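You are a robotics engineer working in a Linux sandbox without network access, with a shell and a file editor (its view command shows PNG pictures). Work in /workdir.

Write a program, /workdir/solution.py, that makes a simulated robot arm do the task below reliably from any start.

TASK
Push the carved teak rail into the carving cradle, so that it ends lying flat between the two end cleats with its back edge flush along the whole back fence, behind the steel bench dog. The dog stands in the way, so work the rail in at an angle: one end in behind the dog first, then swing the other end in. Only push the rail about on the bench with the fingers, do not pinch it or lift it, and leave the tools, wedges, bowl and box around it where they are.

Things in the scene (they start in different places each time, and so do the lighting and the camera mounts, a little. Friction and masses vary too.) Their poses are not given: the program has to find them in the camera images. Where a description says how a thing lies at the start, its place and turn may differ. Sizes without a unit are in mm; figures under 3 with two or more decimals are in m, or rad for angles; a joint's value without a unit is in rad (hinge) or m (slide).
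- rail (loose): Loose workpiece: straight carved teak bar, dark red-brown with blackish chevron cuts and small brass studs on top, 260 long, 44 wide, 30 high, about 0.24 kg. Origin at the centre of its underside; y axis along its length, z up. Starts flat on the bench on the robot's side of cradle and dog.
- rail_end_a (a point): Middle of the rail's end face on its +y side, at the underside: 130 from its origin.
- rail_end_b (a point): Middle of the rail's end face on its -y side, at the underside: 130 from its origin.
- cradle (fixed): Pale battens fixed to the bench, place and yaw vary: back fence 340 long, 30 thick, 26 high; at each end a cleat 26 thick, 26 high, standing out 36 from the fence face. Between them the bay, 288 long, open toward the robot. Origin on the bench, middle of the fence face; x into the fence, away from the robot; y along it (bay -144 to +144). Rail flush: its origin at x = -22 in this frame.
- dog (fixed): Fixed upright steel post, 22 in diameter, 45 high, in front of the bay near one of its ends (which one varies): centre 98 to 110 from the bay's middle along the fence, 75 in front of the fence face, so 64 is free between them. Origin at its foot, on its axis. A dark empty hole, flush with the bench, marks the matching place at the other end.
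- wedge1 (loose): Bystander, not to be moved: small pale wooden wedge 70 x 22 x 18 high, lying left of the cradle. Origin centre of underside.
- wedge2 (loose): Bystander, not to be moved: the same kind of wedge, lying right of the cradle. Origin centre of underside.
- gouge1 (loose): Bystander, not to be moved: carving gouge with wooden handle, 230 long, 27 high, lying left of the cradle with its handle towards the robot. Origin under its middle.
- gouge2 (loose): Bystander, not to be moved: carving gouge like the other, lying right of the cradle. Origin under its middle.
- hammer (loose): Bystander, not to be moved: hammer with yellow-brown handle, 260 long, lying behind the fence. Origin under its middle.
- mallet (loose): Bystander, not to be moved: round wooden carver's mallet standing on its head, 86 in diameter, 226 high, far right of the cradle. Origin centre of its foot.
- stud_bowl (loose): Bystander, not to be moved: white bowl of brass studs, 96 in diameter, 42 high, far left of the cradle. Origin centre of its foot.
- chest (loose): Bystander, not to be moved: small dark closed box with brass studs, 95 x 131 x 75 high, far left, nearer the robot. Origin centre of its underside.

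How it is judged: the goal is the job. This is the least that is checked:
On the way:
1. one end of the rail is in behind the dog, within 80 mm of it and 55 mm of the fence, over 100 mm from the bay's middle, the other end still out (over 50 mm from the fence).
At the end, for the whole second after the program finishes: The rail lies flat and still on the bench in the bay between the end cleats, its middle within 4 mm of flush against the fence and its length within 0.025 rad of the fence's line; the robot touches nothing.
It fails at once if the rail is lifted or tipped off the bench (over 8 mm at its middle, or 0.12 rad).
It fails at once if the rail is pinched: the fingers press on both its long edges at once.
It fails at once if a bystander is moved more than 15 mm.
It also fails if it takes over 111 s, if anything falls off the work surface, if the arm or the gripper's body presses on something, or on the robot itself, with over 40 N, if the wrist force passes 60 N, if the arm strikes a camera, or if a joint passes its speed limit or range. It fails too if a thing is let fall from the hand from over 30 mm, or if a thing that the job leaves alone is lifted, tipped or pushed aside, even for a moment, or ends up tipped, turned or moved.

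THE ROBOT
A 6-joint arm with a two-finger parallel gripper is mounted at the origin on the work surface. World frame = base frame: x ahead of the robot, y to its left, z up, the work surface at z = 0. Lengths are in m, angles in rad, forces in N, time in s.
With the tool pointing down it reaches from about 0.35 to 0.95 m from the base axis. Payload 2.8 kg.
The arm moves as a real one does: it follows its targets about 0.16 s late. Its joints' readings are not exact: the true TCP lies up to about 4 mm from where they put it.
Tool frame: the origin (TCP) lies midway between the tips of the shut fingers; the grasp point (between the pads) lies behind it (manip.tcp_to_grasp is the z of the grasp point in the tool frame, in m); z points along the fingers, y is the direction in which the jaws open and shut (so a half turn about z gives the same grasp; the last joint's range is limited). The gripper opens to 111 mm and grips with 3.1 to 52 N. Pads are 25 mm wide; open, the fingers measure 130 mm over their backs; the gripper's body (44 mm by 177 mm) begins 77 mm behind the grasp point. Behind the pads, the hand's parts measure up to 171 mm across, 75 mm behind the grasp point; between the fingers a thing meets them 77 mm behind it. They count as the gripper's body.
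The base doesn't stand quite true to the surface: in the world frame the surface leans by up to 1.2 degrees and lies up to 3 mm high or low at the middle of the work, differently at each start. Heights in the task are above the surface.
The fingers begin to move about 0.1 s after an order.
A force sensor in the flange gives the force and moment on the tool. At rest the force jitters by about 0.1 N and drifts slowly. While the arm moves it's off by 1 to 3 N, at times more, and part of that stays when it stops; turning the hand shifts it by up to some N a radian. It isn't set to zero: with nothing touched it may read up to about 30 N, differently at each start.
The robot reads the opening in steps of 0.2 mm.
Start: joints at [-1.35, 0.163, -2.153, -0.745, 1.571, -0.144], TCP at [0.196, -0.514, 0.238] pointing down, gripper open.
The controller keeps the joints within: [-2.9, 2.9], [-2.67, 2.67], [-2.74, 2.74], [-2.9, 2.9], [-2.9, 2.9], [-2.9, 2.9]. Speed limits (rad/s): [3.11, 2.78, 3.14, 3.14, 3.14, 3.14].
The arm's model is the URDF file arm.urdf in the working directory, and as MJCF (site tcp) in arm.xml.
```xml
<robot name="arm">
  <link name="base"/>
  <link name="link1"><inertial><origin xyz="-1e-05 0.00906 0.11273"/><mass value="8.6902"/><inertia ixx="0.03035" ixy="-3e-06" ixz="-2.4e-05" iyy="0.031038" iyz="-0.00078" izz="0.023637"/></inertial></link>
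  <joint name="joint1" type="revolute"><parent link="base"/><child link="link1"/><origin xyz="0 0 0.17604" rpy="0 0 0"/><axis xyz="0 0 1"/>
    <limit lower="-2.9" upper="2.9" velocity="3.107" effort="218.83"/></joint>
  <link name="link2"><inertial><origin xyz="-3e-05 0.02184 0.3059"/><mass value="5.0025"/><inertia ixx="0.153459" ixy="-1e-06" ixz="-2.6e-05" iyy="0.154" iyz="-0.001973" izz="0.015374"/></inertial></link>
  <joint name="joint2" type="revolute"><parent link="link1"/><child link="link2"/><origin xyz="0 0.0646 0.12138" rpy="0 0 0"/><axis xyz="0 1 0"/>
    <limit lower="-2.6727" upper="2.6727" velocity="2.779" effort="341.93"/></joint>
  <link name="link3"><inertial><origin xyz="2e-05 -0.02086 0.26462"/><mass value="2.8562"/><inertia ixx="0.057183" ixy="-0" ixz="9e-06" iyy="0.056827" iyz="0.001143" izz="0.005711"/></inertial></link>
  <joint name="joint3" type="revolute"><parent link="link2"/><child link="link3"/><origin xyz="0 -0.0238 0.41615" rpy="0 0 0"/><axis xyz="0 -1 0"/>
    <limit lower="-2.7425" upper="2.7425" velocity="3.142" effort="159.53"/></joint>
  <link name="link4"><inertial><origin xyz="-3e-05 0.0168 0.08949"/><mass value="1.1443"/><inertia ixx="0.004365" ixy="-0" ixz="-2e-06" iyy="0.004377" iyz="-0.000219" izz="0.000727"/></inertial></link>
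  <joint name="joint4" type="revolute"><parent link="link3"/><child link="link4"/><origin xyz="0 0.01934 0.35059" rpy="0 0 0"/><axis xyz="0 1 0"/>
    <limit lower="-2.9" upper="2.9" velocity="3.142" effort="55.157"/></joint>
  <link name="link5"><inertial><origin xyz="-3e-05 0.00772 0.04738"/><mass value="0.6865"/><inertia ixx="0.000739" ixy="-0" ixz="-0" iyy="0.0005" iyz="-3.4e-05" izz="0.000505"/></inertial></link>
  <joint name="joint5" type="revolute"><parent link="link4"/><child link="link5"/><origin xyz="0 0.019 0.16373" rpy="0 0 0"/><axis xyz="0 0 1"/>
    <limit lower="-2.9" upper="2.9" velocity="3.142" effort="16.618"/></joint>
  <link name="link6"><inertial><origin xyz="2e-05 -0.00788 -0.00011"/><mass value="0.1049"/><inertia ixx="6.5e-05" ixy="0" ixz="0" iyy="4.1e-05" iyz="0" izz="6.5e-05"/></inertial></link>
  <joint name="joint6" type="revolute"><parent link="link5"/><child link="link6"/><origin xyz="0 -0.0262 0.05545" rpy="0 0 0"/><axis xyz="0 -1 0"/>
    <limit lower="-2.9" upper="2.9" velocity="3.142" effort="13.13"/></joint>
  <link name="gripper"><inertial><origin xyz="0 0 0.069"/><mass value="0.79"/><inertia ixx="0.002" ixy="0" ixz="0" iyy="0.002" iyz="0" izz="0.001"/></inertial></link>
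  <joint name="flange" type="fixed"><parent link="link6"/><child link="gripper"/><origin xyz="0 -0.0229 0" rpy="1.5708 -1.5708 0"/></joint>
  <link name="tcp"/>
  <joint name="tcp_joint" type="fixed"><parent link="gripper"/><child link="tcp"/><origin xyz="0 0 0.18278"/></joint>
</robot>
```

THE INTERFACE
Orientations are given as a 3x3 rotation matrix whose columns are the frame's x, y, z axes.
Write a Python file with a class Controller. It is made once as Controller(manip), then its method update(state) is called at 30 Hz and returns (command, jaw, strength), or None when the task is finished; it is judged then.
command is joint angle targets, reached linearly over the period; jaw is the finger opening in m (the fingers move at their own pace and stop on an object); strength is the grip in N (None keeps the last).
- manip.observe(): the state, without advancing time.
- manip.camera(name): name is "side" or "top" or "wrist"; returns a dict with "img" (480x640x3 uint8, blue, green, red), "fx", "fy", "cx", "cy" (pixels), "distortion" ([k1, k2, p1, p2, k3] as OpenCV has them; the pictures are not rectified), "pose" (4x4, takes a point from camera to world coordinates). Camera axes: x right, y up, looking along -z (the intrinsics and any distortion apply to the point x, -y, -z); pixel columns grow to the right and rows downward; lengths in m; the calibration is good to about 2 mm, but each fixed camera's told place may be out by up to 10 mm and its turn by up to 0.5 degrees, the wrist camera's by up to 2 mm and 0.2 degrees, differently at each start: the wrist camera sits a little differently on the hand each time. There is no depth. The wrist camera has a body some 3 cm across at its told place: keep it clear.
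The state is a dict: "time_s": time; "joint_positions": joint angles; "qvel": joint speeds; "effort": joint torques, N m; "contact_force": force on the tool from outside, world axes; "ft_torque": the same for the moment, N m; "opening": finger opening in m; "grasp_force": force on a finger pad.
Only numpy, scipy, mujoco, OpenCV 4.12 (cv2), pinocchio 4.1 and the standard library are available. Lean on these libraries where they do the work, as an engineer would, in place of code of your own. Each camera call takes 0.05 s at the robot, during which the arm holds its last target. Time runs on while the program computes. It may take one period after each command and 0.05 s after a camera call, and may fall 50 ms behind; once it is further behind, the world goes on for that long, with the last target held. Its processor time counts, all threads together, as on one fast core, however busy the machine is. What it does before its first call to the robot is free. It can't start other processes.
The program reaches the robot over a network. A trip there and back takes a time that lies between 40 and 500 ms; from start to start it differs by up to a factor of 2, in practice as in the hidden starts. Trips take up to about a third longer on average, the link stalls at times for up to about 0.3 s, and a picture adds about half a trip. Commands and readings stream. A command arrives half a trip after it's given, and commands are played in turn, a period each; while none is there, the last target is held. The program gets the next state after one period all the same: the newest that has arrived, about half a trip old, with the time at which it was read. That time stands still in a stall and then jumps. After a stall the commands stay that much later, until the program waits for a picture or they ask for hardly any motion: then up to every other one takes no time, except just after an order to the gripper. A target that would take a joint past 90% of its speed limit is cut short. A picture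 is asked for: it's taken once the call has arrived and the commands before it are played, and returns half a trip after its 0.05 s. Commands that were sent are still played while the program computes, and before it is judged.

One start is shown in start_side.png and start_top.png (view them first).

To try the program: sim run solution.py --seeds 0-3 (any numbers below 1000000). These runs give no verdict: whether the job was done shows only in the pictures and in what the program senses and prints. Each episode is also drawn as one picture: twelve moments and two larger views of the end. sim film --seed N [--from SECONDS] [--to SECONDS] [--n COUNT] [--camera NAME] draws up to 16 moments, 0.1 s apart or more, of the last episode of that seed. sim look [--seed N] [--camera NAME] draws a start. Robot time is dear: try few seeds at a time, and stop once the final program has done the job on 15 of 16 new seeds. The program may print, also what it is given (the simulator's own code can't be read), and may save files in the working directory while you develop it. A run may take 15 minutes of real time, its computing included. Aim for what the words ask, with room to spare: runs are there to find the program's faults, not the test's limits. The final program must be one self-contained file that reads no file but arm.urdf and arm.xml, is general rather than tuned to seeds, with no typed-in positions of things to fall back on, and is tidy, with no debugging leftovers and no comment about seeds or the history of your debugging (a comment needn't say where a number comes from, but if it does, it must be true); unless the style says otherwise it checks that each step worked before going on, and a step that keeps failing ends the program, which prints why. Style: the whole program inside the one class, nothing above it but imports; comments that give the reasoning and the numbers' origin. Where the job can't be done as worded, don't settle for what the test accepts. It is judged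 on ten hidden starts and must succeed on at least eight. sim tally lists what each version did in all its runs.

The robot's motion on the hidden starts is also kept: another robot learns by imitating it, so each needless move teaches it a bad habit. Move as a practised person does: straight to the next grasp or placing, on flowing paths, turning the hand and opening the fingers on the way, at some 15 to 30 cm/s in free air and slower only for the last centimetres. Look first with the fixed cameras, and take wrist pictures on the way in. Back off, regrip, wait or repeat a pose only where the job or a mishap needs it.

View /workdir/start_side.png

View /workdir/start_top.png

```bash
cd /workdir; ls -la; cat arm.xml; sim --help; sim run --help; sim look --help; sim film --help; nproc; python -V
```

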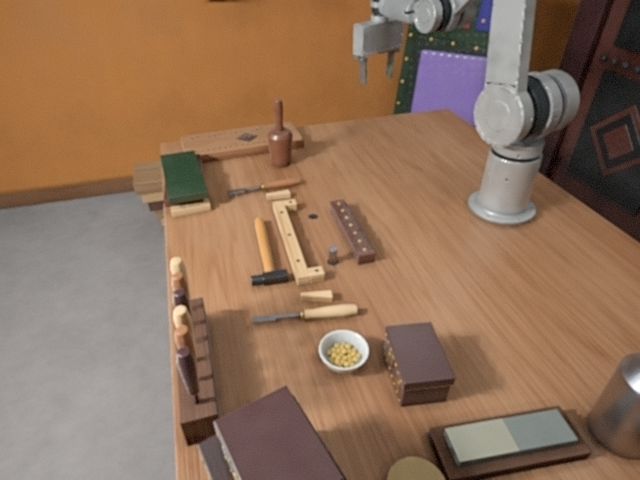

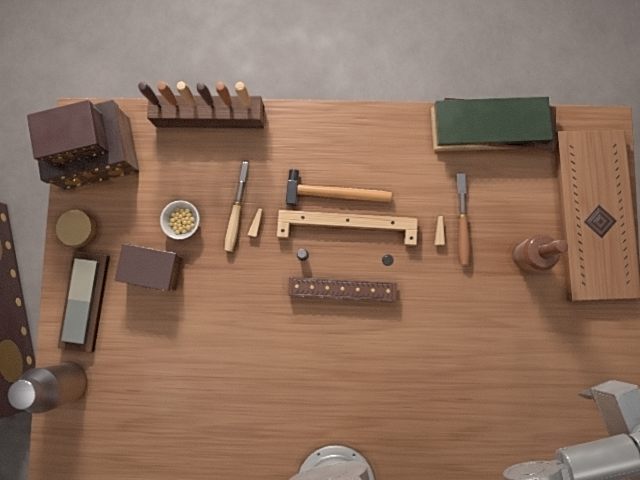

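```text
total 808
drwxr-xr-x  3 agent agent   4096 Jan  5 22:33 .
drwxr-xr-x 23 root  root    4096 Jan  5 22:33 ..
-rw-r--r--  1 agent agent   3052 Jan  1  1970 arm.urdf
-rw-r--r--  1 agent agent   2086 Jan  1  1970 arm.xml
drwxr-xr-x  2 agent agent   4096 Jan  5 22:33 pics
-rw-r--r--  1 agent agent 406535 Jan  1  1970 start_side.png
-rw-r--r--  1 agent agent 396357 Jan  1  1970 start_top.png
<mujoco model="arm">
  <compiler angle="radian" eulerseq="XYZ"/>
  <worldbody>
    <body name="link1" pos="0 0 0.17604" euler="0 0 0">
      <joint name="joint1" axis="0 0 1" range="-2.9 2.9" armature="6.95"/>
      <inertial pos="-1e-05 0.00906 0.11273" mass="8.6902" fullinertia="0.03035 0.031038 0.023637 -3e-06 -2.4e-05 -0.00078"/>
      <body name="link2" pos="0 0.0646 0.12138" euler="0 0 0">
        <joint name="joint2" axis="0 1 0" range="-2.6727 2.6727" armature="19"/>
        <inertial pos="-3e-05 0.02184 0.3059" mass="5.0025" fullinertia="0.153459 0.154 0.015374 -1e-06 -2.6e-05 -0.001973"/>
        <body name="link3" pos="0 -0.0238 0.41615" euler="0 0 0">
          <joint name="joint3" axis="0 -1 0" range="-2.7425 2.7425" armature="2.46"/>
          <inertial pos="2e-05 -0.02086 0.26462" mass="2.8562" fullinertia="0.057183 0.056827 0.005711 -0 9e-06 0.001143"/>
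          <body name="link4" pos="0 0.01934 0.35059" euler="0 0 0">
            <joint name="joint4" axis="0 1 0" range="-2.9 2.9" armature="0.411"/>
            <inertial pos="-3e-05 0.0168 0.08949" mass="1.1443" fullinertia="0.004365 0.004377 0.000727 -0 -2e-06 -0.000219"/>
            <body name="link5" pos="0 0.019 0.16373" euler="0 0 0">
              <joint name="joint5" axis="0 0 1" range="-2.9 2.9" armature="0.114"/>
              <inertial pos="-3e-05 0.00772 0.04738" mass="0.6865" fullinertia="0.000739 0.0005 0.000505 -0 -0 -3.4e-05"/>
              <body name="link6" pos="0 -0.0262 0.05545" euler="0 0 0">
                <joint name="joint6" axis="0 -1 0" range="-2.9 2.9" armature="0.0932"/>
                <inertial pos="2e-05 -0.00788 -0.00011" mass="0.1049" fullinertia="6.5e-05 4.1e-05 6.5e-05 0 0 0"/>
                <body name="gripper" pos="0 -0.0229 0" euler="1.5708 -1.5708 0">
                  <inertial pos="0 0 0.069" mass="0.79" diaginertia="0.002 0.002 0.001"/>
                  <site name="tcp" pos="0 0 0.18278"/>
                </body>
              </body>
            </body>
          </body>
        </body>
      </body>
    </body>
  </worldbody>
</mujoco>usage: sim [-h] {run,look,film,tally} ...

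positional arguments:
  {run,look,film,tally}

options:
  -h, --help            show this help message and exit
usage: sim run [-h] [--seeds SEEDS] [--film] program

positional arguments:
  program

options:
  -h, --help     show this help message and exit
  --seeds SEEDS
  --film
usage: sim look [-h] [--seed SEED] [--camera CAMERA]

options:
  -h, --help       show this help message and exit
  --seed SEED
  --camera CAMERA
usage: sim film [-h] [--seed SEED] [--from START] [--to STOP] [--n N]
                [--camera CAMERA]

options:
  -h, --help       show this help message and exit
  --seed SEED
  --from START
  --to STOP
  --n N
  --camera CAMERA
4
Python 3.13.15
```

```bash
cd /workdir; for s in 0 1 2 3 4 5 6 7 8 9 10 11; do sim look --seed $s --camera top; done; sim look --seed 0 --camera wrist; ls pics
```

```text
picture: /workdir/pics/look_1.png
picture: /workdir/pics/look_2.png
picture: /workdir/pics/look_3.png
picture: /workdir/pics/look_4.png
picture: /workdir/pics/look_5.png
picture: /workdir/pics/look_6.png
picture: /workdir/pics/look_7.png
picture: /workdir/pics/look_8.png
picture: /workdir/pics/look_9.png
picture: /workdir/pics/look_10.png
picture: /workdir/pics/look_11.png
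picture: /workdir/pics/look_12.png
picture: /workdir/pics/look_13.png
look_1.png
look_10.png
look_11.png
look_12.png
look_13.png
look_2.png
look_3.png
look_4.png
look_5.png
look_6.png
look_7.png
look_8.png
look_9.png
```

```bash
cd /workdir; mkdir -p dev; python -c "
import cv2,numpy as np
ims=[cv2.imread(f'pics/look_{i}.png') for i in range(1,13)]
print(ims[0].shape)
ims=[cv2.resize(i[130:370,160:560],None,fx=1.4,fy=1.4,interpolation=cv2.INTER_CUBIC) for i in ims]
cv2.imwrite('dev/m.png',np.vstack([np.hstack(ims[i:i+3]) for i in range(0,12,3)]))"
```

View /workdir/dev/m.png

View /workdir/pics/look_13.png

```text
(480, 640, 3)
```

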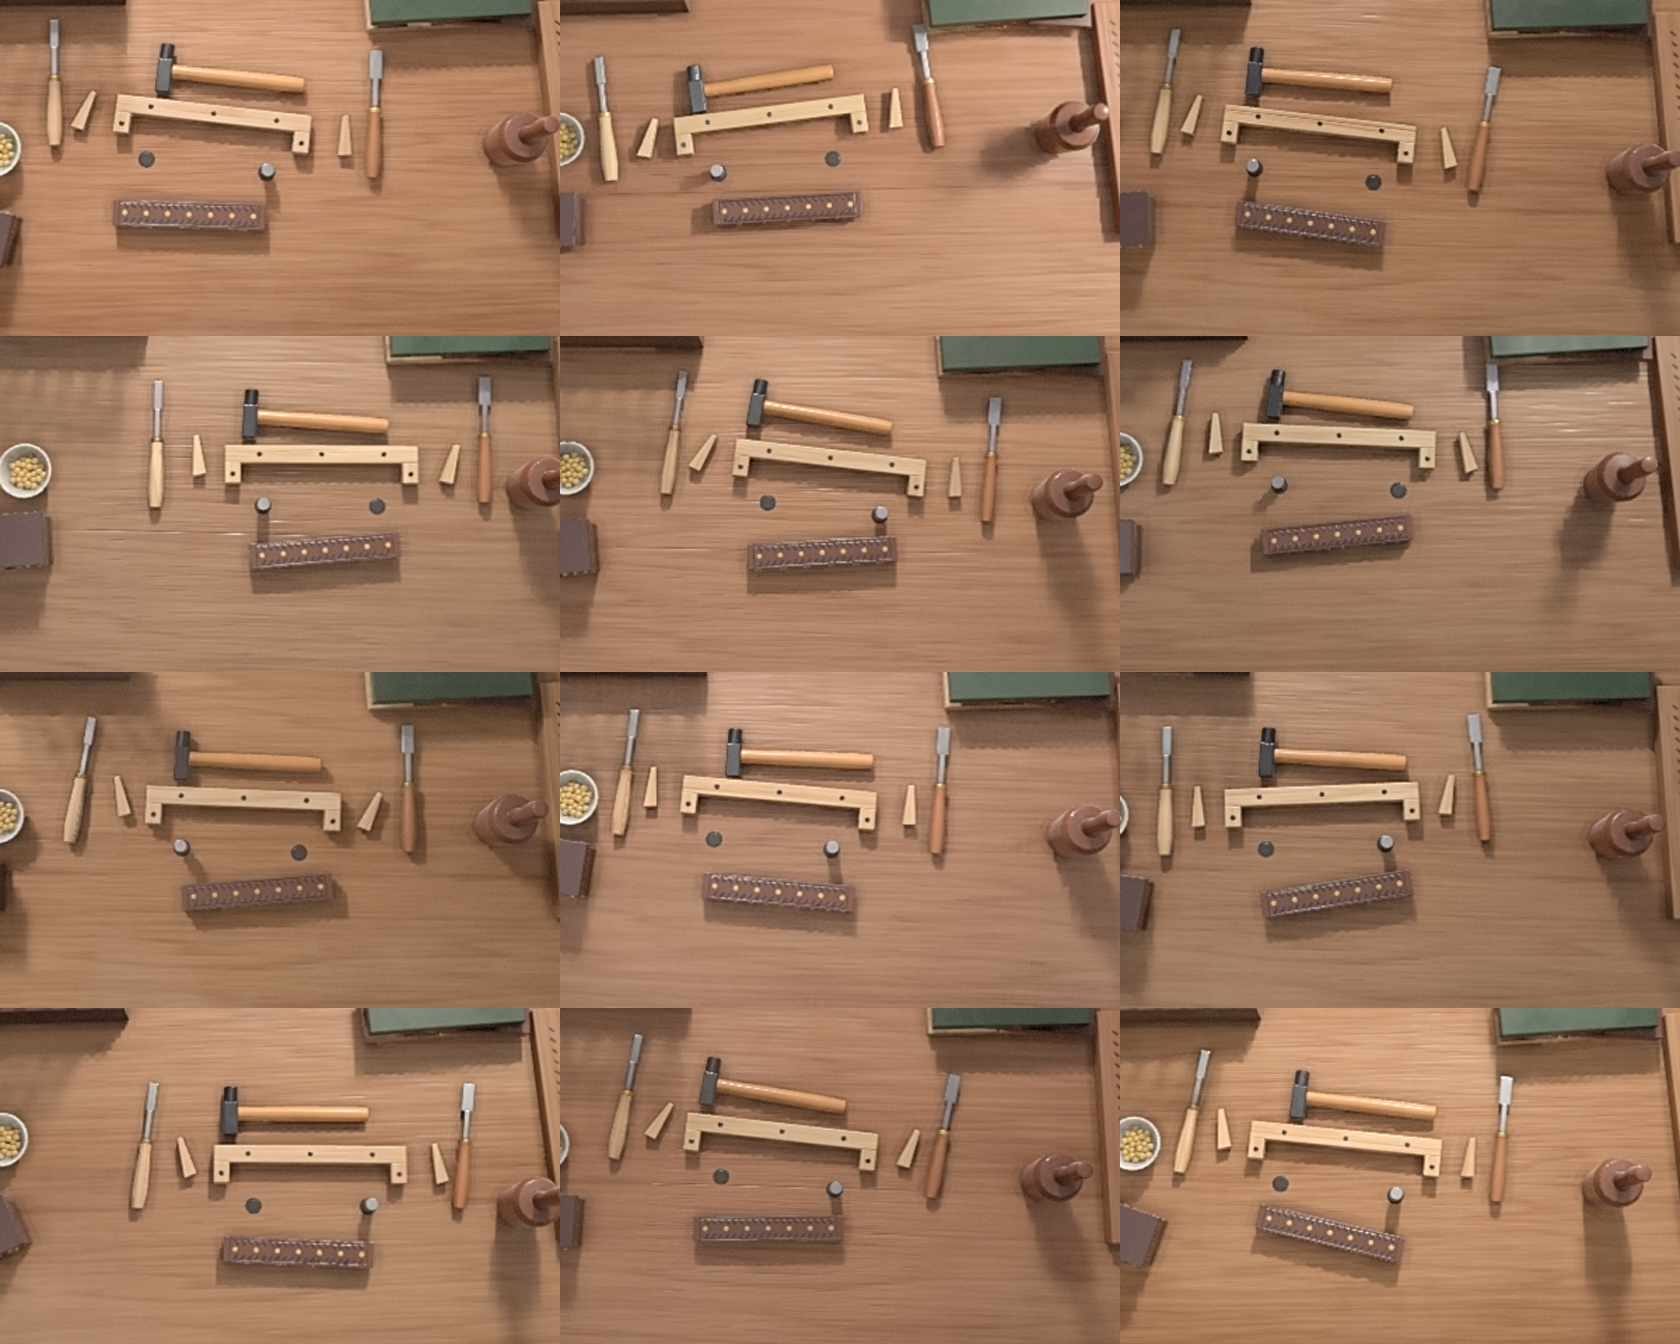

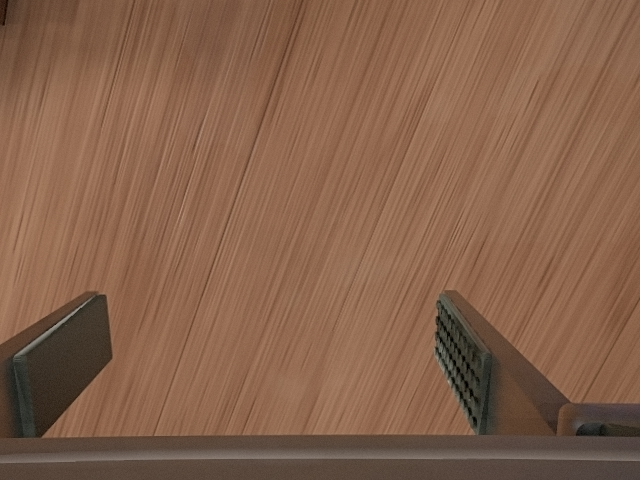

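```bash
cd /workdir; cat > dev/p0.py <<'E'
import numpy as np, pickle, mujoco, time
class Controller:
    def __init__(s,manip):
        s.m=manip
    def update(s,st):
        np.set_printoptions(precision=4,suppress=True)
        print(st, s.m.tcp_to_grasp, [a for a in dir(s.m) if not a.startswith('_')])
        M=mujoco.MjModel.from_xml_path('arm.xml');d=mujoco.MjData(M);d.qpos[:]=st['joint_positions'];mujoco.mj_kinematics(M,d)
        T=np.eye(4);T[:3,:3]=d.site_xmat[0].reshape(3,3);T[:3,3]=d.site_xpos[0];print(T)
        o={}
        for n in('top','side','wrist'):
            c=s.m.camera(n);o[n]=c;print(n,{k:v for k,v in c.items() if k!='img'},s.m.observe()['time_s'])
        print(np.linalg.inv(T)@c['pose'])
        pickle.dump(o,open('dev/p0.pkl','wb'))
E
sim run dev/p0.py --seeds 0
```

```text
seed 0: ran (2.82 s)
  peaks (forces smoothed over 0.04 s; joint_speed as a share of its limit): {'wrist_N': 0.02, 'joint_speed': 0.0}
  printed:
    {'time_s': 0.0, 'joint_positions': array([-1.3504,  0.1631, -2.1538, -0.7445,  1.5708, -0.1445]), 'qvel': array([ 0.0007, -0.0004, -0.0021, -0.0007, -0.0014, -0.0005]), 'effort': array([ -0.0914, -22.4307,  16.715 ,  -4.4109,  -0.0055,   0.0165]), 'contact_force': array([  7.392 ,  14.259 , -23.8871]), 'ft_torque': array([ 0.4609, -0.0214,  0.1312]), 'grasp_force': 0.0, 'opening': 0.11088} -0.0115 ['MotionError', 'camera', 'observe', 'tcp_to_grasp']
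    [[ 0.3568 -0.9342 -0.0003  0.1961]
     [-0.9342 -0.3568  0.0015 -0.5134]
     [-0.0015 -0.0002 -1.      0.2379]
     [ 0.      0.      0.      1.    ]]
    top {'fx': 561.2906003355735, 'fy': 561.2906003355735, 'cx': 323.3329987419112, 'cy': 241.4396835557125, 'distortion': array([-0.0529,  0.    ,  0.    ,  0.    ,  0.    ]), 'pose': array([[-0.0102,  0.9913, -0.131 ,  0.4171],
           [-0.9999, -0.0114, -0.0087,  0.004 ],
           [-0.0101,  0.1309,  0.9913,  1.3779],
           [ 0.    ,  0.    ,  0.    ,  1.    ]])} 0.3583
    side {'fx': 453.48130491487774, 'fy': 453.48130491487774, 'cx': 315.60129023445637, 'cy': 241.81027032613264, 'distortion': array([0.0245, 0.    , 0.    , 0.    , 0.    ]), 'pose': array([[-0.9693, -0.1294,  0.2089,  0.8321],
           [ 0.2445, -0.5902,  0.7693,  0.8957],
           [ 0.0237,  0.7968,  0.6038,  0.7234],
           [ 0.    ,  0.    ,  0.    ,  1.    ]])} 0.8583
    wrist {'fx': 501.72186787817253, 'fy': 501.72186787817253, 'cx': 320.00840198282066, 'cy': 246.52161816818608, 'distortion': array([0.0437, 0.    , 0.    , 0.    , 0.    ]), 'pose': array([[-0.9342,  0.3466,  0.0849,  0.2046],
           [-0.3568, -0.9081, -0.2193, -0.5801],
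           [ 0.0011, -0.2352,  0.9719,  0.4006],
           [ 0.    ,  0.    ,  0.    ,  1.    ]])} 1.3667
    [[-0.      0.9723  0.2337  0.0651]
     [ 1.      0.0003 -0.0012  0.0159]
     [-0.0013  0.2337 -0.9723 -0.1628]
     [ 0.      0.      0.      1.    ]]
1 run
```

```bash
cd /workdir; cat > dev/r.py <<'E'
import pickle,cv2,numpy as np
c=pickle.load(open('dev/p0.pkl','rb'))['top']
def proj(c,P):
    T=np.linalg.inv(c['pose']);p=(P@T[:3,:3].T+T[:3,3])*[1,-1,-1]
    x=p[...,:2]/p[...,2:];r2=(x**2).sum(-1,keepdims=True);x=x*(1+c['distortion'][0]*r2)
    return x*[c['fx'],c['fy']]+[c['cx'],c['cy']]
X,Y=np.meshgrid(np.arange(.8,.35,-.0005),np.arange(.35,-.35,-.0005),indexing='ij')
uv=proj(c,np.dstack([X,Y,0*X+.028])).astype(np.float32)
cv2.imwrite('dev/m.png',cv2.remap(c['img'],uv,None,cv2.INTER_CUBIC))
E
python dev/r.py
```

View /workdir/dev/m.png

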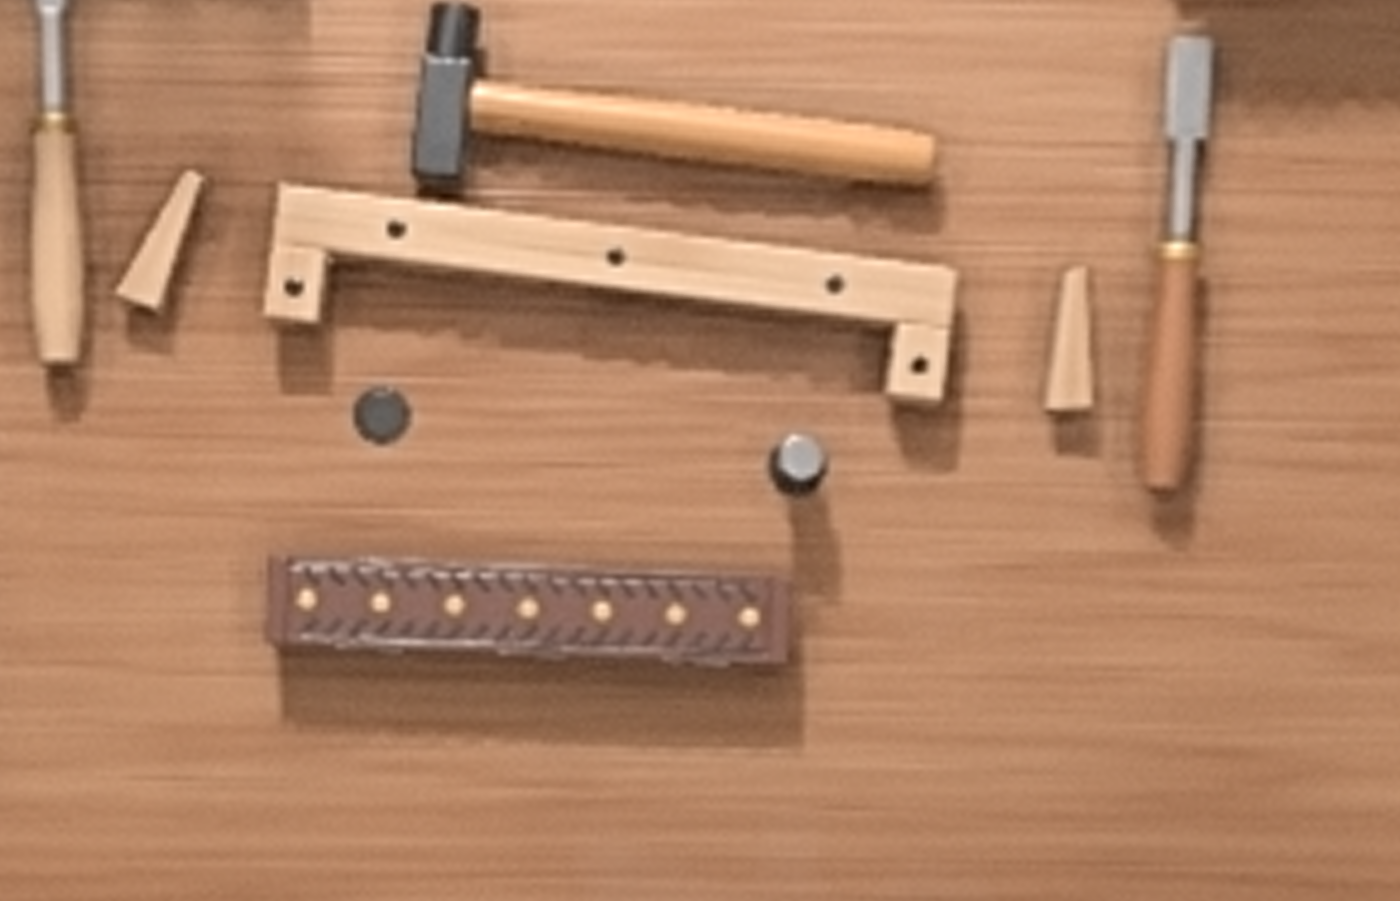

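```bash
cd /workdir; cat > dev/p1.py <<'E'
import numpy as np, pickle, mujoco
from scipy.spatial.transform import Rotation as Ro
class Controller:
    def __init__(s,manip):
        s.m=manip;s.M=mujoco.MjModel.from_xml_path('arm.xml');s.d=mujoco.MjData(s.M);s.g=s.run();s.log=[];s.pics=[];s.tag=''
    def fk(s,q):
        s.d.qpos[:]=q;mujoco.mj_kinematics(s.M,s.d);mujoco.mj_comPos(s.M,s.d);return s.d.site_xpos[0].copy(),s.d.site_xmat[0].reshape(3,3).copy()
    def ik(s,x):
        q=s.q.copy();R=Ro.from_euler('z',x[3]).as_matrix()@np.diag([1,-1,-1]);J=np.zeros((6,6))
        for _ in range(4):
            p,r=s.fk(q);mujoco.mj_jacSite(s.M,s.d,J[:3],J[3:],0)
            q+=np.linalg.solve(J,np.r_[x[:3]-p,Ro.from_matrix(R@r.T).as_rotvec()])
        return q
    def go(s,x,T,stop=None,lin=False):
        x0=s.x.copy();n=int(T*30)
        for i in range(1,n+1):
            u=i/n;u=u if lin else u*u*(3-2*u);s.x=x0+(np.array(x)-x0)*u;s.q=s.ik(s.x);yield s.q,s.j,30
            if stop and stop():return
    def pic(s,*ns):
        for n in ns:
            c=s.m.camera(n);c['name']=n;c['x']=s.x;c['st']=s.m.observe();s.pics.append(c)
    def run(s):
        s.q=s.st['joint_positions'].copy();p,R=s.fk(s.q);s.x=np.r_[p,np.arctan2(R[1,0],R[0,0])];s.j=0
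        a=-.125;C=lambda x,y,z:np.r_[.6566+x*np.cos(a)-y*np.sin(a),.0444+x*np.sin(a)+y*np.cos(a),z,a]
        yield from s.go(C(-.09,0,.17),3);s.pic('wrist')
        yield from s.go(s.x,.5);s.pic('wrist','side','top');print(s.q)
        yield from s.go(C(-.06,0,.016),1.2);yield from s.go(s.x,.3);s.pic('wrist','side','top')
        s.j=.09;yield from s.go(C(-.035,0,.016),1.2);s.pic('wrist','side')
        yield from s.go(s.x,.3)
        f=s.st['contact_force'].copy();s.tag='press'
        yield from s.go(C(.01,0,.016),9,lambda:np.linalg.norm(s.st['contact_force']-f)>6,True)
        yield from s.go(s.x,1);s.pic('wrist');s.tag=''
        yield from s.go(C(-.05,0,.016),.6)
        pickle.dump((s.pics,s.log),open('dev/p1.pkl','wb'))
    def update(s,st):
        s.st=st;r=next(s.g,None);s.log.append((s.tag,st,s.x.copy(),s.fk(st['joint_positions'])[0]));return r
E
sim run dev/p1.py --seeds 0; python -c "
import pickle,cv2,numpy as np
np.set_printoptions(precision=2,suppress=True,linewidth=150)
P,L=pickle.load(open('dev/p1.pkl','rb'))
ims=[c['img'] for c in P[1:]]
cv2.imwrite('dev/m.png',np.vstack([np.hstack(ims[i:i+3]) for i in range(0,9,3)]))
for c in P: print(c['name'],c['pose'][:3,3]*1000,c['st']['time_s'])
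for t,st,x,p in L[::4]: print(t,round(st['time_s'],2),x[:3]*1000,p*1000,st['contact_force'],round(st['opening'],4))
"
```

View /workdir/dev/m.png

```text
seed 0: ran (18.6 s)
  peaks (forces smoothed over 0.04 s; joint_speed as a share of its limit): {'wrist_N': 43.73, 'joint_speed': 0.25}
  printed:
    [-0.04155438  0.35084462 -2.1756819  -0.95572988  1.57079267  0.08344194]
seed 0 drawn, picture: /workdir/pics/film_2_0.png
1 run
wrist [625.39  26.34 334.04] 3.3583
wrist [629.95  31.75 332.69] 4.375
side [832.07 895.71 723.43] 4.875
top [ 417.11    4.   1377.86] 5.3833
wrist [659.31  30.76 178.41] 7.3917
side [832.07 895.71 723.43] 7.9
top [ 417.11    4.   1377.86] 8.4
wrist [683.23  25.04 178.91] 10.1083
side [832.07 895.71 723.43] 10.6167
wrist [702.82  22.74 178.32] 16.3917
 0.0 [ 196.24 -513.18  237.84] [ 196.11 -513.39  237.87] [  7.39  14.26 -23.89] 0.1109
 0.0 [ 199.42 -508.32  237.26] [ 196.11 -513.39  237.87] [  7.39  14.26 -23.89] 0.1109
 0.12 [ 206.5  -497.46  235.97] [ 196.11 -513.38  237.85] [  7.62  14.28 -23.94] 0.1109
 0.25 [ 217.1  -481.2   234.03] [ 196.11 -513.37  237.83] [  7.22  13.97 -23.87] 0.1109
 0.38 [ 230.84 -460.15  231.52] [ 196.1  -512.67  237.18] [  6.68  13.7  -23.22] 0.0996
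 0.52 [ 247.3  -434.91  228.51] [ 200.   -505.23  234.46] [  7.11  13.9  -24.57] 0.0835
 0.65 [ 266.12 -406.07  225.07] [ 209.2  -492.23  234.19] [  6.56  14.86 -23.56] 0.0672
 0.78 [ 286.89 -374.23  221.27] [ 221.6  -474.26  233.17] [  5.47  14.39 -23.66] 0.0506
 0.92 [ 309.23 -339.99  217.19] [ 236.54 -451.76  230.7 ] [  6.33  13.72 -24.97] 0.0343
 1.05 [ 332.73 -303.95  212.89] [ 253.73 -425.53  227.62] [  6.07  14.1  -23.86] 0.018
 1.18 [ 357.02 -266.72  208.45] [ 273.13 -395.99  224.29] [  6.31  13.68 -23.99] 0.0029
 1.32 [ 381.7  -228.88  203.93] [ 294.31 -363.62  220.58] [  4.3   14.18 -24.77] 0.0005
 1.45 [ 406.39 -191.05  199.42] [ 317.   -329.08  216.67] [  5.05  13.   -24.06] 0.0005
 1.58 [ 430.68 -153.82  194.98] [ 340.73 -292.88  212.52] [  5.07  15.05 -23.5 ] 0.0005
 1.72 [ 454.18 -117.78  190.68] [ 365.26 -255.83  209.9 ] [  5.32  15.58 -24.26] 0.0005
 1.85 [476.52 -83.54 186.6 ] [ 390.45 -218.49  208.12] [  5.3   13.82 -24.37] 0.0005
 1.98 [497.29 -51.7  182.8 ] [ 412.24 -179.04  200.89] [  3.99  13.18 -23.92] 0.0005
 2.12 [516.1  -22.86 179.36] [ 434.31 -141.44  194.74] [  2.78  13.4  -23.03] 0.0005
 2.25 [532.57   2.39 176.35] [ 457.35 -106.29  190.76] [  3.62  13.5  -23.15] 0.0005
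 2.38 [546.31  23.43 173.84] [478.94 -72.96 186.84] [  2.49  12.77 -24.79] 0.0005
 2.52 [556.91  39.69 171.9 ] [498.86 -42.16 183.12] [  2.21  12.81 -24.24] 0.0005
 2.65 [563.99  50.55 170.61] [517.14 -14.51 180.18] [  3.11  12.96 -24.09] 0.0005
 2.78 [567.17  55.41 170.02] [533.63   9.39 178.29] [  3.82  12.99 -25.66] 0.0005
 3.42 [567.3   55.62 170.  ] [567.06  55.25 170.44] [  1.97  12.2  -23.99] 0.0005
 3.56 [567.3   55.62 170.  ] [567.33  55.32 170.69] [  1.63  12.37 -23.8 ] 0.0005
 3.69 [567.3   55.62 170.  ] [567.41  55.4  170.73] [  1.8   12.38 -24.04] 0.0005
 3.83 [567.3   55.62 170.  ] [567.29  55.5  170.03] [  1.65  12.21 -24.07] 0.0005
 5.48 [568.32  55.49 164.72] [566.99  55.62 169.53] [  2.12  12.47 -23.76] 0.0005
 5.62 [571.06  55.15 150.57] [566.95  55.63 169.5 ] [  1.95  12.41 -23.42] 0.0005
 5.75 [575.02  54.65 130.07] [566.98  55.61 169.55] [  2.09  12.3  -24.01] 0.0005
 5.88 [579.71  54.06 105.78] [566.53  55.66 167.47] [  2.16  11.89 -23.11] 0.0005
 6.02 [584.66  53.44  80.22] [570.06  55.5  160.72] [  1.87  12.99 -23.09] 0.0005
 6.15 [589.35  52.85  55.93] [574.54  55.31 145.48] [  2.12  12.66 -23.02] 0.0005
 6.28 [593.31  52.35  35.43] [578.38  55.14 123.38] [  0.9   12.36 -23.48] 0.0005
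 6.42 [596.05  52.01  21.28] [580.17  55.12  96.48] [  0.53  12.9  -24.83] 0.0005
 6.55 [597.07  51.88  16.  ] [583.97  54.92  70.4 ] [  1.05  11.6  -24.07] 0.0005
 6.68 [597.07  51.88  16.  ] [587.95  54.79  46.72] [  3.5   12.23 -23.58] 0.0005
 6.82 [597.07  51.88  16.  ] [590.84  54.64  27.46] [  2.48  12.22 -24.46] 0.0005
 8.47 [597.56  51.82  16.  ] [597.12  51.85  16.06] [  2.29  12.75 -23.93] 0.0005
 8.6 [599.52  51.57  16.  ] [597.08  51.9   16.03] [  2.43  12.76 -23.91] 0.0005
 8.73 [602.6   51.19  16.  ] [597.09  51.87  16.03] [  2.73  12.73 -24.02] 0.0005
 8.87 [606.4   50.71  16.  ] [597.08  51.89  16.01] [  2.38  12.76 -24.24] 0.0046
 9.0 [610.5   50.19  16.  ] [599.25  51.79  17.16] [  1.85  12.14 -23.79] 0.0197
 9.13 [614.51  49.69  16.  ] [603.14  51.62  19.15] [  2.16  12.45 -23.41] 0.036
 9.27 [618.    49.25  16.  ] [605.55  51.09  18.27] [  2.45  12.54 -23.57] 0.0526
 9.4 [620.57  48.93  16.  ] [608.43  50.28  16.8 ] [  1.91  12.36 -23.85] 0.0689
 9.53 [621.82  48.77  16.  ] [612.13  49.8   16.29] [  2.48  12.27 -24.45] 0.0852
 10.68 [621.87  48.76  16.  ] [621.89  48.76  16.03] [  2.11  12.59 -23.74] 0.09
 10.82 [621.87  48.76  16.  ] [621.88  48.77  16.03] [  1.85  12.49 -23.9 ] 0.09
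press 10.95 [622.2   48.72  16.  ] [621.89  48.76  16.06] [  1.89  12.45 -23.69] 0.09
press 11.08 [622.87  48.64  16.  ] [621.88  48.75  16.03] [  2.01  12.16 -23.94] 0.09
press 11.22 [623.53  48.56  16.  ] [621.9   48.75  16.06] [  1.63  12.64 -24.26] 0.09
press 11.35 [624.19  48.47  16.  ] [622.05  48.75  16.12] [  1.76  12.47 -23.88] 0.09
press 11.48 [624.85  48.39  16.  ] [622.59  48.75  16.3 ] [  1.84  12.62 -24.3 ] 0.09
press 11.62 [625.51  48.31  16.  ] [623.08  48.71  15.98] [  1.69  12.5  -24.04] 0.09
press 11.75 [626.17  48.22  16.  ] [623.56  48.65  15.67] [  2.18  12.07 -23.81] 0.09
press 11.88 [626.83  48.14  16.  ] [624.32  48.68  15.87] [  1.93  12.31 -24.15] 0.09
press 12.02 [627.5   48.06  16.  ] [625.09  48.61  16.04] [  2.34  12.38 -24.38] 0.09
press 12.15 [628.16  47.97  16.  ] [625.71  48.57  16.  ] [  2.39  12.72 -24.07] 0.09
press 12.28 [628.82  47.89  16.  ] [626.39  47.77  15.97] [  1.98  12.56 -24.16] 0.09
press 12.42 [629.48  47.81  16.  ] [627.1   47.72  16.  ] [  1.53  12.82 -24.31] 0.09
press 12.55 [630.14  47.72  16.  ] [627.72  47.63  15.97] [  2.09  12.7  -23.69] 0.09
press 12.68 [630.8   47.64  16.  ] [628.38  47.63  15.99] [  2.1   12.66 -24.14] 0.09
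press 12.82 [631.46  47.56  16.  ] [629.06  47.59  16.  ] [  2.12  12.68 -24.27] 0.09
press 12.95 [632.13  47.48  16.  ] [629.73  47.54  16.01] [  1.87  12.47 -23.98] 0.09
press 13.08 [632.79  47.39  16.  ] [630.37  47.54  16.  ] [  2.37  12.58 -23.57] 0.09
press 13.22 [633.45  47.31  16.  ] [631.07  47.48  16.03] [  2.03  12.43 -23.75] 0.09
press 13.35 [634.11  47.23  16.  ] [631.66  47.52  15.98] [  1.99  12.33 -23.65] 0.09
press 13.48 [634.77  47.14  16.  ] [632.32  47.46  16.  ] [  1.44  12.83 -23.97] 0.09
press 13.62 [635.43  47.06  16.  ] [633.02  47.39  16.01] [  1.82  12.64 -23.95] 0.09
press 13.75 [636.09  46.98  16.  ] [633.67  47.34  16.  ] [  1.63  12.45 -23.89] 0.09
press 13.88 [636.76  46.89  16.  ] [634.32  47.33  16.  ] [  2.    12.45 -24.24] 0.09
press 14.02 [637.42  46.81  16.  ] [634.96  47.29  15.99] [  1.78  12.61 -23.61] 0.09
press 14.15 [638.08  46.73  16.  ] [635.65  47.27  16.01] [  1.65  13.09 -23.84] 0.09
press 14.28 [638.74  46.64  16.  ] [636.32  47.21  16.02] [  1.64  12.66 -23.94] 0.09
press 14.42 [639.4   46.56  16.  ] [636.92  47.2   15.98] [  1.98  12.88 -23.63] 0.09
press 14.55 [640.06  46.48  16.  ] [637.61  47.16  16.02] [  1.71  12.45 -23.81] 0.09
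press 14.68 [640.72  46.39  16.  ] [638.28  47.13  16.01] [  1.73  12.65 -24.17] 0.09
press 14.82 [641.39  46.31  16.  ] [638.96  46.69  15.99] [  1.77  12.4  -23.96] 0.09
press 14.95 [641.55  46.29  16.  ] [639.22  46.4   15.84] [ -7.29  13.57 -16.18] 0.09
press 15.08 [641.55  46.29  16.  ] [639.38  46.4   15.79] [-15.59  13.05  -8.96] 0.09
press 15.22 [641.55  46.29  16.  ] [639.48  46.44  15.68] [-24.14  11.56  -1.28] 0.09
press 15.35 [641.55  46.29  16.  ] [639.59  46.41  15.65] [-29.58  10.62   4.03] 0.09
press 15.48 [641.55  46.29  16.  ] [639.59  46.45  15.63] [-30.91  10.96   4.81] 0.09
press 15.62 [641.55  46.29  16.  ] [639.58  46.42  15.61] [-30.74  10.59   5.18] 0.09
press 15.75 [641.55  46.29  16.  ] [639.61  46.41  15.65] [-30.79  10.55   4.74] 0.09
 15.88 [641.24  46.33  16.  ] [639.63  46.41  15.65] [-30.68  10.57   4.88] 0.09
 16.52 [635.03  47.11  16.  ] [639.63  46.39  15.67] [-30.99  10.97   5.28] 0.09
 16.66 [624.27  48.46  16.  ] [639.6   46.39  15.66] [-30.81  10.67   5.08] 0.09
 16.79 [613.51  49.81  16.  ] [639.61  46.43  15.65] [-31.03  10.45   4.62] 0.09
 16.93 [607.3  50.6  16. ] [639.47  46.44  15.56] [-13.54  13.81  -7.78] 0.09
```

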